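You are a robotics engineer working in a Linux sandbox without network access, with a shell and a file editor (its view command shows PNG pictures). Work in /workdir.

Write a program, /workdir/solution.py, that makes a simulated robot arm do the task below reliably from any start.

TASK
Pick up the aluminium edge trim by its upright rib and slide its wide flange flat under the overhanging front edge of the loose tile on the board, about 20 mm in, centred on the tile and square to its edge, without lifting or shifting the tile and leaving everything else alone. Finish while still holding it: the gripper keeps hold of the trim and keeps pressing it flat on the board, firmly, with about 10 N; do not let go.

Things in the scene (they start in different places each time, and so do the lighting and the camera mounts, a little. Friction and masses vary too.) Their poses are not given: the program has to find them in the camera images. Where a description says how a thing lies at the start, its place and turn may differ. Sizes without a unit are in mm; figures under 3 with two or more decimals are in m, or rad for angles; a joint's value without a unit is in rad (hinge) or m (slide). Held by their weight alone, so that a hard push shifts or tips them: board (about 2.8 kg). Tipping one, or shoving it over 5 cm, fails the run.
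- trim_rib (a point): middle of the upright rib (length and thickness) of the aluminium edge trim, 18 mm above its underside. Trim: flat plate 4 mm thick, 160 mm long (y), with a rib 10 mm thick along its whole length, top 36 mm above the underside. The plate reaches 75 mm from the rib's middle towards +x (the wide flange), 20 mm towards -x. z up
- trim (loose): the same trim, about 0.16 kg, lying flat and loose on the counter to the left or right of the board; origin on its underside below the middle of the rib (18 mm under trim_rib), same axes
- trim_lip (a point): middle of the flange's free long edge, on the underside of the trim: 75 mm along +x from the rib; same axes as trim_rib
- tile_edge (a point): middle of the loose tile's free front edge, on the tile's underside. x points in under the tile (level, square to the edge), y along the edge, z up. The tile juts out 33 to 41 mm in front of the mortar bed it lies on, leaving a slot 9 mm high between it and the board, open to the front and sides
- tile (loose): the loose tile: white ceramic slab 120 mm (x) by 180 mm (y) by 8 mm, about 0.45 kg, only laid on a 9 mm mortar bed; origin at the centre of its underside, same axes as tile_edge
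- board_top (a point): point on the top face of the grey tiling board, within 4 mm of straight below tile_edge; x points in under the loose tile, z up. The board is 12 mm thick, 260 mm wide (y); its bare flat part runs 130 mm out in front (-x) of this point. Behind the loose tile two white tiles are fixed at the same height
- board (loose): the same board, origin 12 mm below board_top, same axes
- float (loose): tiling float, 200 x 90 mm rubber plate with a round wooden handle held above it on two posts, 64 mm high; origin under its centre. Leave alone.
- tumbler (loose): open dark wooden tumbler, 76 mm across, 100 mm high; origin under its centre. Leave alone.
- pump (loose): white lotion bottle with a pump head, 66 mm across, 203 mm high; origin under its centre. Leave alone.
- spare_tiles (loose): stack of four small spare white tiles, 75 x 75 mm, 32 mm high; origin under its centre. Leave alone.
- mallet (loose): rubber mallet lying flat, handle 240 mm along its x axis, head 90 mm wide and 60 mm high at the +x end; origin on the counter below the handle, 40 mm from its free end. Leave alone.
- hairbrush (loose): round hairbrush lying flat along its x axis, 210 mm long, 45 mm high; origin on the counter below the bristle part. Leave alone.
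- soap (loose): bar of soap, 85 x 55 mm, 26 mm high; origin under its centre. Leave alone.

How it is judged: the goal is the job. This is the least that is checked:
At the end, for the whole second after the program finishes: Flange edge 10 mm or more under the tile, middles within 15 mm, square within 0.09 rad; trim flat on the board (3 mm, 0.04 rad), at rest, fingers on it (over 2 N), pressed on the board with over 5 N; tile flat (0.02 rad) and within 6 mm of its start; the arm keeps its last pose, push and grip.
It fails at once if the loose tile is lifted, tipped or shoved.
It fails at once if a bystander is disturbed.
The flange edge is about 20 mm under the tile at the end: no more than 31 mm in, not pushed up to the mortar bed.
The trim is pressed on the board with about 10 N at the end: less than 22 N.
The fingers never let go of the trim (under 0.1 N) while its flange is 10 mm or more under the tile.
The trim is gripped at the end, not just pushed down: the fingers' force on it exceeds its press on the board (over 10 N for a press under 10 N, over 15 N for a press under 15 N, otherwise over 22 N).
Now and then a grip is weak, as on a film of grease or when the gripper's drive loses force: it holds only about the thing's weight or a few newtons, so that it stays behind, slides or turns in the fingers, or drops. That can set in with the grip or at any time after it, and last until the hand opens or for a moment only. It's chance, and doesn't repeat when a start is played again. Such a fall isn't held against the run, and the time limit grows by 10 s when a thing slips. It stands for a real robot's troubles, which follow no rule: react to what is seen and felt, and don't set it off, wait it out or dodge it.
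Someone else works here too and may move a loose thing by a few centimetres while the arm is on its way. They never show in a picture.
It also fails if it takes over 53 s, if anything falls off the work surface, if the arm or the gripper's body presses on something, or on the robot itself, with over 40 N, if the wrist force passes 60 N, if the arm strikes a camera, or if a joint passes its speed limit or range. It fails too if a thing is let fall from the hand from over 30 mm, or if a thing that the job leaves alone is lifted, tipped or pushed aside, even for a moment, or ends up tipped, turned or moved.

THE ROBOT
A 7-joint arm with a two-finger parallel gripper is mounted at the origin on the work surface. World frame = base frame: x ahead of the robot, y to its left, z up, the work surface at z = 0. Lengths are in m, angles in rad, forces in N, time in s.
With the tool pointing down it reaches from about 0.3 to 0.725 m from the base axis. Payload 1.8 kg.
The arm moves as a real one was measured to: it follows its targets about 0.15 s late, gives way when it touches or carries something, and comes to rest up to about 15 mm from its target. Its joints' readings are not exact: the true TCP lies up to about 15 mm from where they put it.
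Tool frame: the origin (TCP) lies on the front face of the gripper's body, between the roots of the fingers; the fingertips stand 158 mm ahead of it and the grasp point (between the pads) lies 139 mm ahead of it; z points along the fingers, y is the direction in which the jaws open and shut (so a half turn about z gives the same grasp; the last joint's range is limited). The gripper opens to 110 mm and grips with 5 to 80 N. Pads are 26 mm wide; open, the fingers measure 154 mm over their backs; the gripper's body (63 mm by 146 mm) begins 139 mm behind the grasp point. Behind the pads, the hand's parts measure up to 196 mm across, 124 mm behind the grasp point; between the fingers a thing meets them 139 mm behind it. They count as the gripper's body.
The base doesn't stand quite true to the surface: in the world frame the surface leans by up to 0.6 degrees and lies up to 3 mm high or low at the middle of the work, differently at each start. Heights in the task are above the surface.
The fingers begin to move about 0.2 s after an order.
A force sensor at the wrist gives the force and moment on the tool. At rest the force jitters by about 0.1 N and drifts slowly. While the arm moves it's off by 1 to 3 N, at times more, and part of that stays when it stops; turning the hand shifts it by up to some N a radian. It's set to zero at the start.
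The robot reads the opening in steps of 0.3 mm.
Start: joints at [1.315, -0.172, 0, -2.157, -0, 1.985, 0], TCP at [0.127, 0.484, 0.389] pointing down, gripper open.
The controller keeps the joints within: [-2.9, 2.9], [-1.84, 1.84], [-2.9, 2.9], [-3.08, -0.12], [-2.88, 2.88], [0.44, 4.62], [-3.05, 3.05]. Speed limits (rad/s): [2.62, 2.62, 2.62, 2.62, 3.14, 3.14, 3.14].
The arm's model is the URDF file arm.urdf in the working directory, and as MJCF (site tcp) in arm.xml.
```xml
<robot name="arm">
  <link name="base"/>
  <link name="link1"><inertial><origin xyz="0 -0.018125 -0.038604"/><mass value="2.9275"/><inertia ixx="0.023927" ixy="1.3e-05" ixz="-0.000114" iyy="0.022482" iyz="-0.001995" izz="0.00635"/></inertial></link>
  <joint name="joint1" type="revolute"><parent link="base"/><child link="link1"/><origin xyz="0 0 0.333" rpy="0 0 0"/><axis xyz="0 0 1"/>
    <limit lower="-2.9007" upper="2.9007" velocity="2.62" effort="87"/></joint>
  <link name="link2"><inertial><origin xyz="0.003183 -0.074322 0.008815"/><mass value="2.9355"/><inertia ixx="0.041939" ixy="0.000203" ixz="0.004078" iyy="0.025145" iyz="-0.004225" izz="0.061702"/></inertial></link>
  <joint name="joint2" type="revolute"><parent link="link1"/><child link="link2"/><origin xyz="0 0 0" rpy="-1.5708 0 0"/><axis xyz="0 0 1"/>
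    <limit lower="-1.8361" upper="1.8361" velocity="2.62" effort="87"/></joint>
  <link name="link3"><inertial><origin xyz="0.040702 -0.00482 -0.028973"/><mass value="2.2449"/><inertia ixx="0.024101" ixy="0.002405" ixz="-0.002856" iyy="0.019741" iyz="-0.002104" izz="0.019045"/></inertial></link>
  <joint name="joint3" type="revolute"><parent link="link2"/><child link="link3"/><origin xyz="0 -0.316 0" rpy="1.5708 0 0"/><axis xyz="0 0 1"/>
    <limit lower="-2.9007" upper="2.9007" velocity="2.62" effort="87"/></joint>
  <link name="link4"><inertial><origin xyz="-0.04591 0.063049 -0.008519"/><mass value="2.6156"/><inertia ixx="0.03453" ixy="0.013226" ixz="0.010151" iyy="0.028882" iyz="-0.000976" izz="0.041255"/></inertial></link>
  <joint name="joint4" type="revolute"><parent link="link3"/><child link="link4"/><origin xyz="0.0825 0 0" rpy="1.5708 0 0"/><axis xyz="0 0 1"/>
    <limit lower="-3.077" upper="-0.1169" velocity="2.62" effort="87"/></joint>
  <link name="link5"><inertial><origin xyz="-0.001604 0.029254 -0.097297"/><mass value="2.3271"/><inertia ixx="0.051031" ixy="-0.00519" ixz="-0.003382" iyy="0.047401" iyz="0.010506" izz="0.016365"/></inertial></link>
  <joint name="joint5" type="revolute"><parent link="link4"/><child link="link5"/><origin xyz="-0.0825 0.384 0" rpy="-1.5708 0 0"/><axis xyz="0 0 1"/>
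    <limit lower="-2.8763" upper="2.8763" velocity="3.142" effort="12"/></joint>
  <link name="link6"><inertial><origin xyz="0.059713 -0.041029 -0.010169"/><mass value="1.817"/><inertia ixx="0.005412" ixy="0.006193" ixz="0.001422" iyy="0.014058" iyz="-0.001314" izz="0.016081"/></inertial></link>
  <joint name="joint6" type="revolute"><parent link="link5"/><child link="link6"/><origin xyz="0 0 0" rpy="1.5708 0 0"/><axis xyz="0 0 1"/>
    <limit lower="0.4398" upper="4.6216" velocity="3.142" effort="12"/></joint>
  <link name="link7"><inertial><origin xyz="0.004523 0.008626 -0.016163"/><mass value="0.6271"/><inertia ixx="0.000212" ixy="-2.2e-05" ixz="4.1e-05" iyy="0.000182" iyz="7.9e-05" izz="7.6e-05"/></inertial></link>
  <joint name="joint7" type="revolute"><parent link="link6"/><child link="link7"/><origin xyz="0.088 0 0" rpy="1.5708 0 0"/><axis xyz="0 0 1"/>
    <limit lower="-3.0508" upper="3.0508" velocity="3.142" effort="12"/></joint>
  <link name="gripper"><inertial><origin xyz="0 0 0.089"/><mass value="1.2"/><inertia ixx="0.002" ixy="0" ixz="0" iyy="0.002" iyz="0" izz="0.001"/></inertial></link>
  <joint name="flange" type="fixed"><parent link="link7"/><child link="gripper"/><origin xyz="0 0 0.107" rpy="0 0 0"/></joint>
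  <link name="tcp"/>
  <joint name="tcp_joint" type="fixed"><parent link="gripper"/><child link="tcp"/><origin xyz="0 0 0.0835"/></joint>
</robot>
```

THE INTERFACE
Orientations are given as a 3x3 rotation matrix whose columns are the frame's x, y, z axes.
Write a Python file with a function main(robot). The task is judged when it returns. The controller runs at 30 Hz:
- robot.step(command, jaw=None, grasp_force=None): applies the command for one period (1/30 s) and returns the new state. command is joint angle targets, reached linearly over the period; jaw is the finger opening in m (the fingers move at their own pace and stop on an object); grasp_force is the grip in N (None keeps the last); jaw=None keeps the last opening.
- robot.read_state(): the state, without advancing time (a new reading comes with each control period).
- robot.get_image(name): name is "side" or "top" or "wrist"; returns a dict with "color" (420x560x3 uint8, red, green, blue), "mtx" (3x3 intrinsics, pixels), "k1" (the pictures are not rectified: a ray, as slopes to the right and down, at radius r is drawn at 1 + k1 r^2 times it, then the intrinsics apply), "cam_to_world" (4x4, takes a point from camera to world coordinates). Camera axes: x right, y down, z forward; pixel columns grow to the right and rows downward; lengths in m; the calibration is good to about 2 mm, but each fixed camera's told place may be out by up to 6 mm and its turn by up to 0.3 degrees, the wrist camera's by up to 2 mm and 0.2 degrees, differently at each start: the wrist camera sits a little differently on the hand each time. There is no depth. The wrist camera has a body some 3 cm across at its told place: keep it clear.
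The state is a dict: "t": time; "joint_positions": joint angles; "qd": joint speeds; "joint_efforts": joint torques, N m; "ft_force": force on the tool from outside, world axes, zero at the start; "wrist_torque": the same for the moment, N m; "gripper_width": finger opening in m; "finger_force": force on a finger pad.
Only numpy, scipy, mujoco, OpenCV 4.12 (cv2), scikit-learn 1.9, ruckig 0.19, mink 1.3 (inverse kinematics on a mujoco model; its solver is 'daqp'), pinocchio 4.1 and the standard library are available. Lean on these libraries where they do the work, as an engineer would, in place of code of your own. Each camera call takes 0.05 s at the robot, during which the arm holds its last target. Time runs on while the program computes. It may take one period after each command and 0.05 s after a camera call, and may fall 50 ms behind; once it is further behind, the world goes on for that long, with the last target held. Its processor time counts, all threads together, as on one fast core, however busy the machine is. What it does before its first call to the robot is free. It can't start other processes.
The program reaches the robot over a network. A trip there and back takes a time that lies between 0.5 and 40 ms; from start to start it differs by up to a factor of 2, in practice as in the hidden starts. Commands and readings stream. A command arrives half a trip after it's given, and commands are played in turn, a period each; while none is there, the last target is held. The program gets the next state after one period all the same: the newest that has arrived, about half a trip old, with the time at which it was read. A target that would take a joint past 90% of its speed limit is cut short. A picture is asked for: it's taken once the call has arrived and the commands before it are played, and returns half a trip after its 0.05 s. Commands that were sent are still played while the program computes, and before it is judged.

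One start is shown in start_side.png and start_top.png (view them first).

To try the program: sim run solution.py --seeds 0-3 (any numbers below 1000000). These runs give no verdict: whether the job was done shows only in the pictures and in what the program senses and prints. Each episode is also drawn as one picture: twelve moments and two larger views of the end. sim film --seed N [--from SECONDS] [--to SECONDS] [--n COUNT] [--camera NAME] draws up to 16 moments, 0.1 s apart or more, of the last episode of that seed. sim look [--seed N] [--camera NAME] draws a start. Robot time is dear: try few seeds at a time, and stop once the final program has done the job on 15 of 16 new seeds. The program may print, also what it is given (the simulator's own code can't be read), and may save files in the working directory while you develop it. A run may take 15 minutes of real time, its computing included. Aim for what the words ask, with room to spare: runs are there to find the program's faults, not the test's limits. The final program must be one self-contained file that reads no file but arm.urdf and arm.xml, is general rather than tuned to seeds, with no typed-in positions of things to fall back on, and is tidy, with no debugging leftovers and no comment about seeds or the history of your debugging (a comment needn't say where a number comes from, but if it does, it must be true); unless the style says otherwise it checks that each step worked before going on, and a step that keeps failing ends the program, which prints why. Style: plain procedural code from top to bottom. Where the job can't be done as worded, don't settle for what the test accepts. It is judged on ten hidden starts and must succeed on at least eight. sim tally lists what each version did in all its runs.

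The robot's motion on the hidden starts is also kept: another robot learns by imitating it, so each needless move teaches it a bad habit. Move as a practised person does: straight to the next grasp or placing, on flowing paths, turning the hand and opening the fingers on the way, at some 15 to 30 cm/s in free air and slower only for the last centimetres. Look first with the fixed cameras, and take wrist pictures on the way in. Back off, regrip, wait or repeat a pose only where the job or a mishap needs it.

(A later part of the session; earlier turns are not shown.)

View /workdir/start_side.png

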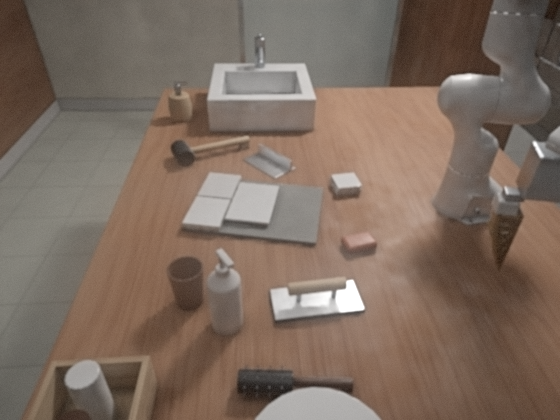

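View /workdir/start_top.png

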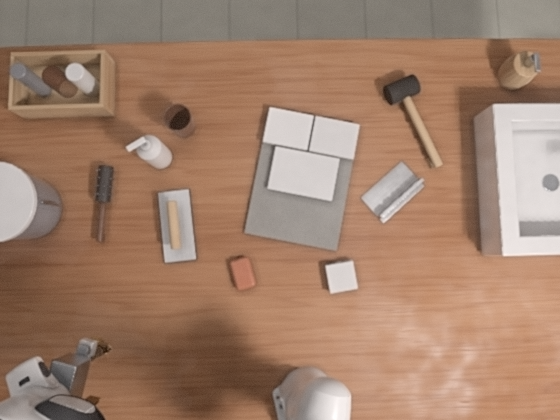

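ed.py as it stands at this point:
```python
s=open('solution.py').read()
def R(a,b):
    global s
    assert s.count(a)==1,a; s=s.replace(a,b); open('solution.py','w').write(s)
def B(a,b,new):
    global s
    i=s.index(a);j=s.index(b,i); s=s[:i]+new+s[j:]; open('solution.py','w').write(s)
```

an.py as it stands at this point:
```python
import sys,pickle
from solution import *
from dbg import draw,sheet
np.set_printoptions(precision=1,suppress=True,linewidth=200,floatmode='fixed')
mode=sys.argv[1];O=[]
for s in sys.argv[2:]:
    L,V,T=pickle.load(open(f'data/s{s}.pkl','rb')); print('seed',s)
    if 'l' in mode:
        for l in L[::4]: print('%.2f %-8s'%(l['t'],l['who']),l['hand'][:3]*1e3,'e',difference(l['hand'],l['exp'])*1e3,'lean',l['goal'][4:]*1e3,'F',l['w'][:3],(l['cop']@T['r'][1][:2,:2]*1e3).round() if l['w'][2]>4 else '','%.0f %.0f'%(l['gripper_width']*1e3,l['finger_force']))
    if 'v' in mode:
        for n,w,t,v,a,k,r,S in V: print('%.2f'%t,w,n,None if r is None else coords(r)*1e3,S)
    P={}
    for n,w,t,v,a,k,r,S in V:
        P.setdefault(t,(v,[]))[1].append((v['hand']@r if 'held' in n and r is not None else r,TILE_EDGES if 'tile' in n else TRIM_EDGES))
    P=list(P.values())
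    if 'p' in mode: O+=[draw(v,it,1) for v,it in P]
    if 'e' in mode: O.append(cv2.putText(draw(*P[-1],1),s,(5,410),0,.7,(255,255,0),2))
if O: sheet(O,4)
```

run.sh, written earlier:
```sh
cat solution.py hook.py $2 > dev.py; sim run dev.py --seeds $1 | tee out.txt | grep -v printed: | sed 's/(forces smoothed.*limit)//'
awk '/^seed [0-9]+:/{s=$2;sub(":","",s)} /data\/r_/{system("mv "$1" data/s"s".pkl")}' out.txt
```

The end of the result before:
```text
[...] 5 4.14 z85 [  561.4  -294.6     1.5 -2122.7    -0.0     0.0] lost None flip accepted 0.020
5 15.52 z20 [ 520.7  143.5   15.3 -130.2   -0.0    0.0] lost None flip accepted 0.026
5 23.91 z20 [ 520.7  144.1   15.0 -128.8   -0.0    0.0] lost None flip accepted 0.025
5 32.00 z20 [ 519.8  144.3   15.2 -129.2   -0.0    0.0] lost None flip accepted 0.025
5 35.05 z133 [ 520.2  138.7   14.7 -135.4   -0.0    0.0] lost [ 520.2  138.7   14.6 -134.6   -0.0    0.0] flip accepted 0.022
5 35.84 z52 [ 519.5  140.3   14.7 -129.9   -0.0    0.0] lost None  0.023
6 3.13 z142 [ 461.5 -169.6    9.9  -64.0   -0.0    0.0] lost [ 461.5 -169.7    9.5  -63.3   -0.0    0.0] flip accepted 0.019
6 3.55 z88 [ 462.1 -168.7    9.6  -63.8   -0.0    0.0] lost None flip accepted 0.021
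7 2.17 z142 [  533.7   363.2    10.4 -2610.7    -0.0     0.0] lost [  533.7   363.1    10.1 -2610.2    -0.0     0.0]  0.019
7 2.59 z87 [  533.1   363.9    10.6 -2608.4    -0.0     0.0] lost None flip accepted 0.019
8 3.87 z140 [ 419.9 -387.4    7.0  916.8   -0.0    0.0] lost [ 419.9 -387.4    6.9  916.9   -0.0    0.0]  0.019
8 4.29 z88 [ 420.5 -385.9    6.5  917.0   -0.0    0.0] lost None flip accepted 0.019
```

```bash
cd /workdir; python - <<'E'
from ed import R,B
R('def locate_trim(view, guess, lost):','def locate_trim(view, guess, either_way, lost):')
R('''    degrees = np.r_[0:360:5] if lost else np.r_[-24:25:4]
''','''    degrees = np.r_[0:360:5] if lost else np.r_[-24:25:4, 156:205:4] if either_way else np.r_[-24:25:4]
''')
R('''def look_at_trim(arm, scene, lost=False):
    trim = locate_trim(wrist_view(arm), scene.trim, lost)''','''def look_at_trim(arm, scene, either_way=False, lost=False):
    """Update the lying trim from a wrist picture; `either_way` also checks which side its rib is on."""
    trim = locate_trim(wrist_view(arm), scene.trim, either_way, lost)''')
R('''0.6)
    if look_at_trim(arm, scene):''','''0.6)
    if look_at_trim(arm, scene, either_way=True):''')
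E
bash run.sh 3-5; bash run.sh 9-11; python an.py le 3 | tail -32;  python an.py e 3 4 5 9 10 11
```

View /workdir/m.png

```text
seed 3: ran (12.1 s)
  peaks : {'wrist_N': 11.56, 'joint_speed': 0.31}; upsets: ['trim was moved 25 mm at 2.6 s']
    Done: flange 18.0 mm in, +0.5 mm off centre, +0.008 rad off square, pressed with 10.3 N, gripped with 50 N.
    data/r_389897.pkl
seed 4: ran (12.29 s)
  peaks : {'wrist_N': 10.71, 'joint_speed': 0.55}
    Done: flange 18.4 mm in, +1.5 mm off centre, -0.007 rad off square, pressed with 10.4 N, gripped with 52 N.
    data/r_387577.pkl
seed 5: ran (12.83 s)
  peaks : {'wrist_N': 11.81, 'joint_speed': 0.3}
    Done: flange 18.7 mm in, +1.6 mm off centre, +0.002 rad off square, pressed with 10.9 N, gripped with 52 N.
    data/r_388874.pkl
seed 3 drawn, picture: /workdir/pics/film_18_3.png
seed 4 drawn, picture: /workdir/pics/film_18_4.png
seed 5 drawn, picture: /workdir/pics/film_18_5.png
3 run
seed 9: ran (19.99 s, 0.61 s of it while the program computed)
  peaks : {'wrist_N': 12.13, 'joint_speed': 0.31}; upsets: ['trim was moved 22 mm at 3.3 s']
    Attempt 1, at 6.3 s: the trim fell on the way.
    Attempt 2, at 11.4 s: the fingers got no firm grip on the rib.
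    Done: flange 19.1 mm in, -0.2 mm off centre, +0.000 rad off square, pressed with 10.4 N, gripped with 50 N.
    data/r_398012.pkl
seed 10: ran (10.97 s)
  peaks : {'wrist_N': 11.17, 'joint_speed': 0.35}
    Done: flange 17.1 mm in, +2.4 mm off centre, +0.001 rad off square, pressed with 10.3 N, gripped with 51 N.
    data/r_424599.pkl
seed 11: ran (11.4 s, 0.05 s of it while the program computed)
  peaks : {'wrist_N': 12.45, 'joint_speed': 0.62}
    Done: flange 19.3 mm in, +0.4 mm off centre, +0.003 rad off square, pressed with 10.7 N, gripped with 52 N.
    data/r_380439.pkl
seed 9 drawn, picture: /workdir/pics/film_21_9.png
seed 10 drawn, picture: /workdir/pics/film_21_10.png
seed 11 drawn, picture: /workdir/pics/film_21_11.png
3 run
6.42 carry    [ 401.4 -269.0   84.9] e [  1.7  -3.0   2.1  -8.2  -9.3 -15.6] lean [0.0 0.0] F [-0.9  0.4 -0.7]  8 50
6.56 carry    [ 405.8 -257.4   83.6] e [ -1.5  -1.0  -0.2 -16.9  -4.7  -9.1] lean [0.0 0.0] F [-1.7 -0.9 -1.9]  8 50
6.69 carry    [ 419.2 -233.6   80.7] e [ -3.5   3.5  -0.6 -26.6  -1.6  -4.2] lean [0.0 0.0] F [-1.4  0.4 -2.9]  8 50
6.83 carry    [ 442.2 -203.6   81.6] e [ -2.5   5.9   2.6 -28.5  -3.3  -8.4] lean [0.0 0.0] F [-0.5  0.8 -2.9]  8 50
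6.96 carry    [ 467.5 -173.7   83.4] e [ -2.1   4.4   5.2 -29.4  -5.3 -16.4] lean [0.0 0.0] F [-0.1  1.1 -2.3]  8 50
7.09 carry    [ 490.8 -145.3   83.2] e [ -3.8   1.6   4.9 -32.1  -4.7 -20.1] lean [0.0 0.0] F [ 0.3  0.6 -2.1]  8 50
7.28 carry    [ 520.0 -108.5   81.9] e [ -3.3   2.2   3.1 -31.4  -2.0 -19.3] lean [0.0 0.0] F [0.7 1.0 0.1]  8 50
7.41 carry    [532.2 -94.8  79.8] e [ -3.6   0.9   1.6 -39.2  -0.1 -14.6] lean [0.0 0.0] F [0.2 0.8 0.4]  8 50
7.54 carry    [540.4 -89.0  76.3] e [ -2.0   0.4   2.8 -37.2   1.2 -10.2] lean [0.0 0.0] F [0.7 0.6 1.1]  8 50
7.67 carry    [540.7 -87.4  65.3] e [ -3.4   1.9   2.3 -35.2   4.4   6.1] lean [0.0 0.0] F [0.4 0.1 1.6]  8 50
7.81 carry    [535.0 -87.1  49.4] e [ -8.0   4.1   0.3 -29.3   8.5  30.0] lean [0.0 0.0] F [-0.6 -0.6  0.3]  8 50
7.99 set_down [537.5 -88.2  33.8] e [ -4.0   4.8  -0.5 -18.3   8.4  28.4] lean [0.0 0.0] F [-0.4 -0.0 -0.2]  8 50
8.12 set_down [540.4 -89.1  31.7] e [ -0.9   3.9   1.4 -12.7   7.0  20.7] lean [0.0 0.0] F [-0.2 -0.1  0.0]  8 50
8.26 set_down [542.9 -90.1  32.2] e [ 1.2  2.3  2.7 -8.3  5.6 13.4] lean [0.0 0.0] F [-0.1  0.1  0.2]  8 50
8.39 set_down [543.5 -91.1  30.1] e [ 1.3  0.7  0.1 -3.5  3.9  5.6] lean [0.0 0.0] F [ 0.3 -0.1  0.7]  8 50
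8.53 set_down [540.8 -90.9  25.6] e [-1.6  0.7 -4.9 -2.8  3.8  5.6] lean [0.0 0.0] F [-0.1  0.1  0.0]  8 50
8.66 set_down [541.1 -91.0  21.9] e [-1.2  0.7 -9.0 -2.8  3.7  4.6] lean [0.0 0.0] F [-0.0  0.4  0.2]  8 50
8.79 set_down [543.5 -91.4  19.6] e [  1.3   0.4 -11.3  -2.8   2.6  -1.9] lean [0.0 0.0] F [-1.1  0.5  4.3] [ 52.0 -59.0] 8 50
8.93 set_down [544.0 -91.4  19.4] e [  1.8   0.4 -11.5  -2.8   2.8  -2.9] lean [-1.7 -1.3] F [-1.3  0.3  5.8] [ 52.0 -28.0] 8 50
9.06 set_down [543.8 -91.5  18.9] e [  1.7   0.4 -11.9  -2.2   3.3  -2.2] lean [-2.6 -2.1] F [-1.2  0.6  7.0] [ 51.0 -24.0] 8 50
9.25 slide_in [543.8 -91.5  18.7] e [  1.6   0.4 -12.1   0.1   3.4  -1.0] lean [-2.9 -2.7] F [-2.8  0.8 12.0] [36.0 -8.0] 8 50
9.38 slide_in [543.8 -91.5  18.7] e [  1.0   0.1 -12.1   0.3   3.3  -0.5] lean [-2.9 -2.9] F [-2.9  0.7 11.8] [41.0 -5.0] 8 50
9.52 slide_in [544.2 -91.4  18.8] e [ -1.2  -0.5 -12.0   2.1   1.4  -0.9] lean [-2.9 -3.2] F [-2.8 -0.6 10.5] [42.0  6.0] 8 50
9.65 slide_in [546.1 -90.8  18.9] e [ -4.1  -0.5 -11.9   4.2  -0.0  -3.7] lean [-2.7 -3.9] F [-2.6 -0.9  7.5] [63.0 19.0] 8 50
9.78 slide_in [553.3 -89.5  19.0] e [ -2.7   0.3 -11.8   8.0  -1.1  -8.6] lean [-2.1 -5.3] F [-2.8 -0.2  8.0] [39.0 14.0] 8 50
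9.92 slide_in [563.4 -89.5  19.1] e [  1.5   0.1 -11.7  10.7  -2.6 -15.6] lean [-2.0 -5.0] F [-3.2  0.2 11.5] [-14.0   9.0] 8 50
10.05 slide_in [568.9 -90.2  19.2] e [  1.6  -0.8 -11.6  11.0  -2.7 -15.3] lean [-2.2 -3.1] F [-3.5  0.5 12.4] [-18.0   3.0] 8 50
10.18 slide_in [572.4 -90.2  19.3] e [  1.0  -1.0 -11.5  11.9  -2.1 -13.1] lean [-2.2 -2.1] F [-3.4 -0.0 10.8] [16.0 -2.0] 8 50
10.32 slide_in [576.8 -89.8  19.3] e [  2.4  -0.8 -11.5  12.6  -1.7 -13.2] lean [-2.2 -2.1] F [-3.1 -0.6 10.9] [19.0  7.0] 8 50
10.45 slide_in [579.0 -89.5  19.3] e [  3.0  -0.6 -11.4   9.7  -1.1 -10.8] lean [-2.2 -2.1] F [-3.2 -0.2 11.1] [30.0 -7.0] 8 50
10.58 slide_in [579.2 -89.4  19.3] e [  2.5  -0.6 -11.5   7.8  -0.7  -8.7] lean [-2.2 -2.1] F [-2.9 -0.1 11.0] [34.0 -7.0] 8 50
10.72 slide_in [579.3 -89.4  19.3] e [  2.4  -0.5 -11.4   6.9  -0.8  -8.5] lean [-2.2 -2.2] F [-2.5 -0.3 10.3] [37.0 -8.0] 8 50
seed 3
seed 4
seed 5
seed 9
seed 10
seed 11
```

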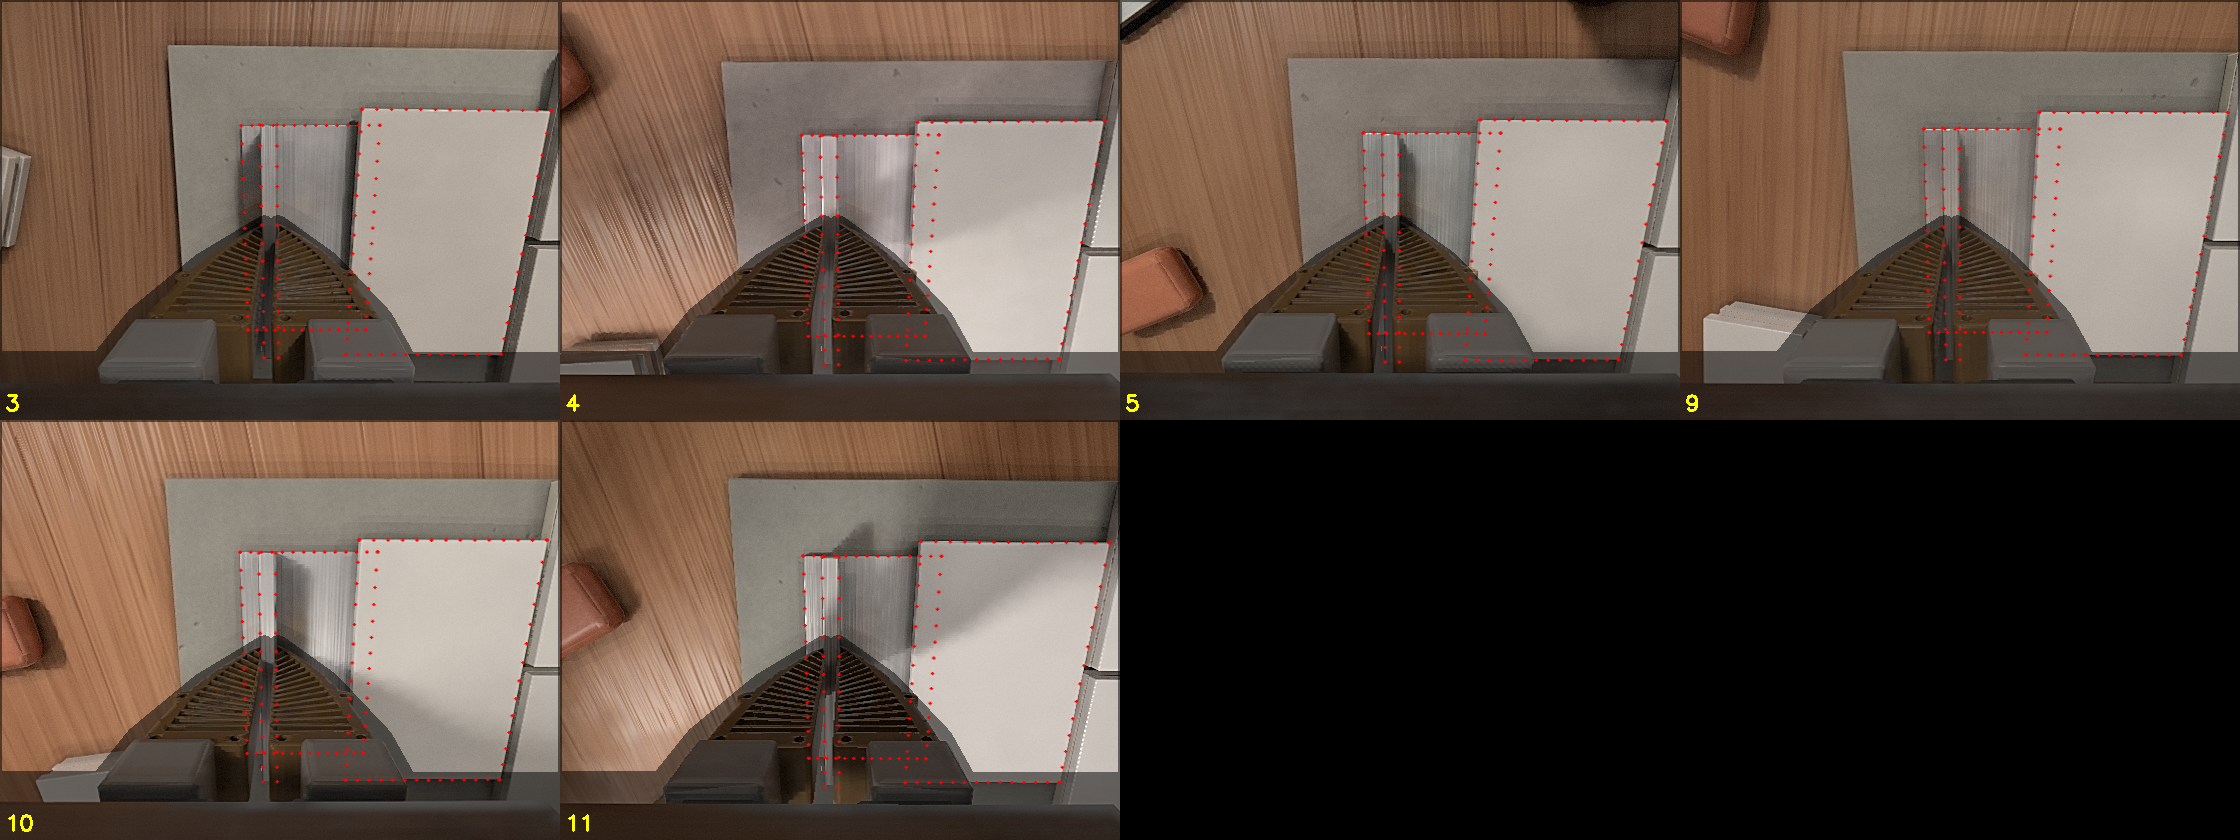

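```bash
cd /workdir; python an.py lv 9 | awk '$1>4.8 && $1<14.5'; python -c "
import pickle
L=pickle.load(open('data/s9.pkl','rb'))[0]
for l in L:
  if 5.4<l['t']<6.4 or 10.5<l['t']<11.4: print('%.2f %.1f %.1f z%.1f'%(l['t'],l['gripper_width']*1e3,l['finger_force'],l['hand'][2]*1e3),end=' | ')
"; sim film --seed 9 --from 5 --to 14 --n 16 --camera wrist | tee f.txt; cp $(grep -o '/workdir.*png' f.txt) m.png
```

View /workdir/m.png

```text
4.90 grasp    [ 420.4 -339.7   22.7] e [-0.9 -1.2 -0.6  5.5  0.7  2.4] lean [0.0 0.0] F [-0.3  0.5  0.0]  50 0
5.03 grasp    [ 421.1 -340.2   13.2] e [-0.3 -2.1 -1.0  4.6  0.6  1.7] lean [0.0 0.0] F [-0.3  0.2 -0.4]  50 0
5.17 grasp    [ 421.8 -340.5   10.1] e [ 0.4 -2.5  0.0  4.4 -0.3  0.4] lean [0.0 0.0] F [-2.0  1.6  6.1] [ 23.0 -40.0] 50 2
5.30 grasp    [ 422.6 -340.8   10.7] e [ 1.3 -2.6  0.7  4.5 -1.4 -1.6] lean [0.0 0.0] F [-0.6  0.1  0.8]  45 0
5.43 grasp    [ 422.8 -340.1   10.5] e [ 1.6 -1.9 -0.8  4.8 -0.7 -1.8] lean [0.0 0.0] F [-0.2  0.1  0.5]  30 0
5.57 grasp    [ 422.8 -339.7   10.3] e [ 1.6 -1.5 -2.0  4.9 -0.3 -1.8] lean [0.0 0.0] F [-0.4  0.2  1.1]  14 1
5.76 carry    [ 422.9 -339.6   10.4] e [ 1.7 -1.3 -2.3  4.8 -0.2 -2.0] lean [0.0 0.0] F [-0.8  0.8  1.9]  9 23
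5.89 carry    [ 422.7 -339.5   10.3] e [ 1.5 -1.2 -3.0  4.8  0.1 -1.7] lean [0.0 0.0] F [-0.2  0.1  0.1]  9 14
6.03 carry    [ 423.3 -340.0   11.7] e [ 2.1 -1.7 -6.7  4.8 -1.5 -3.7] lean [0.0 0.0] F [-0.5  0.7 -1.7]  9 14
6.16 carry    [ 427.5 -343.2   22.3] e [  6.3  -5.0  -9.8   4.8 -12.0 -17.2] lean [0.0 0.0] F [-0.1  0.3 -3.2]  9 14
6.29 carry    [ 428.8 -344.0   46.1] e [  7.6  -5.8  -6.6   4.9 -16.7 -24.0] lean [0.0 0.0] F [-0.4  0.6 -1.9]  4 0
6.42 recover  [ 429.0 -343.8   70.5] e [ 0.1  0.2 24.3  0.0 -4.7 -7.1] lean [-16.7 -24.0] F [-0.5  0.6  3.3]  0 0
6.56 recover  [ 423.5 -339.4   57.5] e [-5.4  4.6  9.0 -0.4  2.6  2.0] lean [-16.7 -24.0] F [0.0 1.2 1.7]  15 0
6.69 recover  [ 422.4 -338.7   41.2] e [ -6.5   5.3 -16.9  -0.4   8.6  10.1] lean [-16.7 -24.0] F [-1.1  1.2 -3.4]  47 0
6.83 recover  [ 435.5 -349.2   58.8] e [  6.6  -5.1 -19.8  -0.3 -11.1 -14.7] lean [-16.7 -24.0] F [-0.5  0.7 -3.4]  50 0
6.96 recover  [ 442.5 -354.4   97.9] e [ 13.7 -10.3  -8.7  -0.0 -20.7 -28.0] lean [0.0 0.0] F [ 0.6 -0.5 -0.3]  50 0
7.09 recover  [ 437.8 -350.8  132.8] e [ 11.0  -5.3  -0.8  -0.4 -18.8 -27.3] lean [0.0 0.0] F [0.3 0.2 1.3]  50 0
7.22 recover  [ 426.3 -350.4  149.7] e [  7.1   0.4  -1.0 -11.5 -14.8 -22.7] lean [0.0 0.0] F [0.5 1.4 1.3]  50 0
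7.36 recover  [ 407.9 -361.3  150.8] e [  3.5  -0.1  -5.0 -19.5  -9.3 -15.3] lean [0.0 0.0] F [0.2 0.7 0.7]  50 0
7.49 recover  [ 387.2 -376.3  149.2] e [  0.4  -2.7  -4.8 -20.9  -5.6 -11.5] lean [0.0 0.0] F [-1.3 -0.1 -0.2]  50 0
7.62 recover  [ 374.9 -384.6  148.5] e [  1.1  -1.9  -2.4 -18.5  -4.3 -11.4] lean [0.0 0.0] F [-2.0 -0.6 -0.2]  50 0
8.42 approach [ 374.7 -382.7  148.3] e [ 1.2  0.2 -1.5 -9.2 -0.9 -8.3] lean [0.0 0.0] F [-0.6  0.3 -0.3]  50 0
8.55 approach [ 374.9 -382.4  148.8] e [-0.2 -0.5 -1.0 -8.2 -0.3 -7.8] lean [0.0 0.0] F [-0.9 -0.1 -0.2]  50 0
8.68 approach [ 380.5 -377.9  150.3] e [-2.1 -1.0  0.8  5.3 -0.6 -8.2] lean [0.0 0.0] F [-1.7 -0.5 -0.4]  50 0
8.82 approach [ 396.2 -365.1  151.4] e [-1.2  1.9  4.2 25.9 -1.7 -9.7] lean [0.0 0.0] F [-1.4 -0.2  0.6]  50 0
9.00 approach [ 415.6 -341.9  138.4] e [-4.5 10.1  5.5 28.9 12.8  6.7] lean [0.0 0.0] F [0.5 1.3 1.1]  50 0
9.13 approach [ 419.5 -337.2  120.7] e [-9.7  8.7  3.5 25.1 22.9 19.1] lean [0.0 0.0] F [-0.3  1.3 -0.3]  50 0
9.27 approach [ 423.5 -341.0  102.9] e [-8.1  3.4  4.2 18.9 22.1 18.1] lean [0.0 0.0] F [-0.6  0.3  0.2]  50 0
9.45 grasp    [ 426.9 -343.6   75.2] e [-2.9  2.0  1.8 12.6 21.2 16.9] lean [0.0 0.0] F [-0.5 -0.6 -1.1]  50 0
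9.58 grasp    [ 427.8 -344.1   62.8] e [-0.5  2.5  1.1 10.1 20.3 15.8] lean [0.0 0.0] F [-0.4 -0.5 -1.2]  50 0
9.72 grasp    [ 428.8 -344.9   57.0] e [ 1.0  2.1  3.2  6.6 14.8  9.2] lean [0.0 0.0] F [-0.2 -0.5 -0.2]  50 0
9.85 grasp    [ 428.2 -344.4   48.9] e [ 0.2  2.5  3.3  3.6 10.5  4.0] lean [0.0 0.0] F [-0.1 -0.8  0.6]  50 0
9.98 grasp    [ 427.3 -343.8   36.7] e [-1.1  2.9  0.7  1.6  8.9  2.1] lean [0.0 0.0] F [-0.2 -0.3 -0.0]  50 0
10.12 grasp    [ 428.1 -344.4   24.6] e [-0.7  2.2 -0.7  0.2  7.8  0.8] lean [0.0 0.0] F [-0.7 -0.4 -0.3]  50 0
10.25 grasp    [ 429.1 -345.3   14.4] e [ 0.2  1.3 -1.2 -0.9  6.7 -0.6] lean [0.0 0.0] F [-0.2 -0.1 -0.6]  50 0
10.38 grasp    [ 429.8 -345.9    9.2] e [ 0.8  0.6 -1.0 -1.3  5.1 -1.5] lean [0.0 0.0] F [-0.7  0.2  2.1]  50 2
10.52 grasp    [ 430.2 -346.5    9.9] e [ 1.3  0.1  0.5 -1.1  2.6 -2.2] lean [0.0 0.0] F [-0.7  0.1  2.5]  48 1
10.65 grasp    [ 431.5 -348.1   10.4] e [ 2.6 -1.5 -0.1 -0.6 -2.4 -5.5] lean [0.0 0.0] F [ 0.2 -0.9  0.6]  34 0
10.78 grasp    [ 431.2 -347.9   10.1] e [ 2.3 -1.3 -1.5 -0.3 -2.3 -4.9] lean [0.0 0.0] F [ 0.0 -0.6  0.9]  18 1
10.92 grasp    [ 431.1 -347.7   10.0] e [ 2.2 -1.1 -2.2 -0.1 -2.1 -4.6] lean [0.0 0.0] F [-0.1 -0.3  1.5]  10 7
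11.05 grasp    [ 431.1 -347.8   10.0] e [ 2.2 -1.1 -2.1 -0.1 -2.2 -4.6] lean [0.0 0.0] F [-0.2 -0.1  1.8]  10 4
11.18 grasp    [ 431.1 -347.8   10.0] e [ 2.1 -1.2 -1.9  0.0 -2.3 -4.5] lean [0.0 0.0] F [-0.2 -0.0  1.8]  10 3
11.32 grasp    [ 431.1 -347.8   10.1] e [ 2.1 -1.2 -1.7  0.1 -2.4 -4.5] lean [0.0 0.0] F [-0.4  0.2  1.5]  10 3
11.45 recover  [ 431.1 -347.9   10.1] e [ 0.0 -0.0  0.0  0.0 -0.0 -0.0] lean [-2.6 -4.5] F [-0.6  0.4  1.3]  10 3
11.58 recover  [ 431.1 -347.9   10.2] e [ 0.0 -0.0  0.0  0.0 -0.1  0.0] lean [-2.6 -4.5] F [-0.5  0.3  1.2]  10 3
11.72 recover  [ 431.1 -347.9   10.2] e [ 0.0 -0.0  0.0  0.0 -0.1  0.0] lean [-2.6 -4.5] F [-0.7  0.1  1.4]  36 1
11.90 grasp    [ 431.1 -347.8   10.1] e [-0.0  0.0  0.0  0.0 -0.1  0.1] lean [0.0 0.0] F [-0.1 -0.2 -0.1]  50 1
12.03 grasp    [ 431.1 -347.8   10.1] e [-0.2  0.2 -0.1 -0.3 -0.2 -0.2] lean [0.0 0.0] F [-0.1 -0.2 -0.1]  50 1
12.17 grasp    [ 431.2 -347.9   10.2] e [-1.4  1.4 -0.7 -2.0 -1.3 -1.8] lean [0.0 0.0] F [-0.2  0.0 -0.2]  50 1
12.30 grasp    [ 433.2 -349.8   12.0] e [-1.2  1.2  0.1 -3.4 -5.9 -6.8] lean [0.0 0.0] F [ 0.3 -0.7 -1.7]  50 0
12.43 grasp    [ 435.5 -351.8   14.0] e [  0.2   0.2   1.6  -4.6  -9.9 -11.9] lean [0.0 0.0] F [ 0.5 -0.6 -1.3]  48 0
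12.57 grasp    [ 436.1 -352.3   14.1] e [  0.6  -0.1   1.6  -5.0 -10.4 -12.5] lean [0.0 0.0] F [ 0.3 -0.8 -1.3]  34 0
12.70 grasp    [ 436.5 -352.6   12.8] e [  1.2  -0.6   0.4  -5.0  -9.5 -11.1] lean [0.0 0.0] F [ 0.4 -0.6 -1.6]  18 0
12.88 carry    [ 436.5 -352.7   12.3] e [ 1.5 -1.0  0.0 -4.6 -6.4 -6.9] lean [0.0 0.0] F [ 0.3 -1.0 -2.0]  7 50
13.02 carry    [ 436.5 -352.7   12.4] e [ 1.5 -1.1 -0.2 -4.5 -5.5 -5.6] lean [0.0 0.0] F [ 0.2 -0.9 -1.7]  7 50
13.15 carry    [ 436.2 -352.5   12.9] e [ 1.2 -0.8 -3.3 -4.5 -3.6 -3.2] lean [0.0 0.0] F [ 0.1 -0.7 -3.1]  7 50
13.28 carry    [ 437.5 -353.6   18.5] e [ 2.4 -1.9 -9.3 -4.5 -0.1  1.3] lean [0.0 0.0] F [ 0.0 -0.8 -4.8]  7 50
13.42 carry    [ 440.6 -356.2   38.4] e [ 5.5 -4.5 -9.2 -4.6 -0.6  1.1] lean [0.0 0.0] F [ 0.4 -1.0 -5.1]  7 50
13.55 carry    [ 440.8 -356.6   66.0] e [ 5.7 -5.0 -2.6 -5.1 -2.5 -0.6] lean [0.0 0.0] F [ 0.9 -0.5 -2.9]  7 50
13.68 carry    [ 437.8 -353.5   84.4] e [  2.4  -4.2   2.2 -10.3  -1.5   1.3] lean [0.0 0.0] F [ 0.4 -1.0 -1.6]  7 50
13.82 carry    [ 437.3 -343.9   85.4] e [  0.5  -4.2  -0.7 -19.1   3.4   7.6] lean [0.0 0.0] F [ 0.1 -2.2 -1.9]  7 50
13.95 carry    [ 438.9 -319.3   77.8] e [ -0.9  -0.9  -6.6 -18.2  15.2  24.2] lean [0.0 0.0] F [-0.1 -2.6 -3.4]  7 50
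14.08 carry    [ 444.9 -283.8   76.1] e [  0.3   1.8  -5.7 -13.4  20.5  35.4] lean [0.0 0.0] F [ 0.0 -1.4 -3.5]  7 50
14.22 carry    [ 450.0 -243.7   79.6] e [ -0.2   2.9  -0.9 -10.5  19.7  40.5] lean [0.0 0.0] F [ 0.5 -0.8 -3.1]  7 50
14.35 carry    [ 451.9 -204.8   82.3] e [ -4.1   1.9   2.0 -11.6  17.1  43.8] lean [0.0 0.0] F [ 0.5 -0.2 -3.0]  7 50
14.48 carry    [ 454.8 -168.3   82.6] e [ -6.8  -0.1   2.0 -13.7  12.5  42.3] lean [0.0 0.0] F [ 0.5 -0.6 -3.1]  7 50
5.63 grasp locate_held_trim [    1.7    -1.2    -2.6 -1568.9    -1.9    14.8] [1.0]
7.62 recover locate_trim [ 427.1 -347.3    6.9 -977.8   -0.0    0.0] [1.0, 1.0, 1.0, 1.0, 0.65, 0.65, 0.63, 0.98, 0.65, 0.63, 0.67, 1.0, 1.0, 1.0, 0.7, 0.71, 1.0, 1.0, 1.0, 0.65, 0.67, 1.0, 1.0, 1.0, 0.59, 0.67, 0.57, 0.93, 0.93, 0.78, 0.61, 0.7, 0.7, 0.71, 0.67]
8.92 approach locate_trim [ 428.2 -346.7    7.4 -977.0   -0.0    0.0] [1.0, 1.0]
9.33 approach locate_trim [ 428.9 -346.6    6.9 -977.4   -0.0    0.0] [0.97, 0.97]
11.82 recover locate_trim [ 435.1 -351.7    7.2 -970.8   -0.0    0.0] [0.95, 0.95]
12.80 grasp locate_held_trim [   -0.7    -1.2    -5.4 -1564.2    -0.6     6.5] [1.0]
5.43 29.9 0.4 z10.5 | 5.47 26.0 0.4 z10.5 | 5.50 22.1 0.4 z10.5 | 5.53 18.0 0.4 z10.4 | 5.57 14.1 1.2 z10.3 | 5.60 10.0 1.9 z10.2 | 5.63 8.0 50.4 z10.3 | 5.72 8.0 50.4 z10.5 | 5.76 8.7 22.7 z10.4 | 5.79 9.0 15.7 z10.4 | 5.83 9.3 14.3 z10.3 | 5.86 9.3 13.9 z10.3 | 5.89 9.3 13.8 z10.3 | 5.92 9.3 13.8 z10.3 | 5.96 9.3 13.8 z10.5 | 5.99 9.3 13.7 z10.9 | 6.03 9.3 13.6 z11.7 | 6.06 9.3 13.7 z13.1 | 6.09 9.0 13.8 z15.2 | 6.12 9.0 13.8 z18.3 | 6.16 9.0 13.8 z22.3 | 6.19 8.7 13.8 z27.2 | 6.22 8.0 13.8 z32.9 | 6.26 6.7 13.6 z39.2 | 6.29 3.5 0.0 z46.1 | 6.33 1.6 0.0 z53.3 | 6.36 1.0 0.0 z60.5 | 6.39 0.3 0.0 z66.7 | 10.52 48.1 1.2 z9.9 | 10.55 44.9 0.8 z10.1 | 10.58 41.4 0.5 z10.3 | 10.62 37.9 0.4 z10.4 | 10.65 34.0 0.4 z10.4 | 10.68 29.9 0.4 z10.4 | 10.72 26.0 0.4 z10.4 | 10.75 22.1 0.7 z10.3 | 10.78 18.0 0.9 z10.1 | 10.82 14.1 1.3 z10.1 | 10.85 10.0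 1.7 z10.0 | 10.88 8.7 21.8 z10.0 | 10.92 9.6 7.4 z10.0 | 10.95 10.0 4.6 z10.0 | 10.98 10.0 3.9 z10.0 | 11.02 10.0 3.7 z10.0 | 11.05 10.0 3.6 z10.0 | 11.08 10.0 3.5 z10.0 | 11.12 10.0 3.5 z10.0 | 11.15 10.0 3.5 z10.0 | 11.18 10.0 3.5 z10.0 | 11.22 10.0 3.5 z10.0 | 11.25 10.0 3.4 z10.1 | 11.28 10.0 3.5 z10.1 | 11.32 10.0 3.5 z10.1 | 11.35 10.0 3.5 z10.1 | 11.38 10.0 3.5 z10.1 | picture: /workdir/pics/part_0_9.png
```

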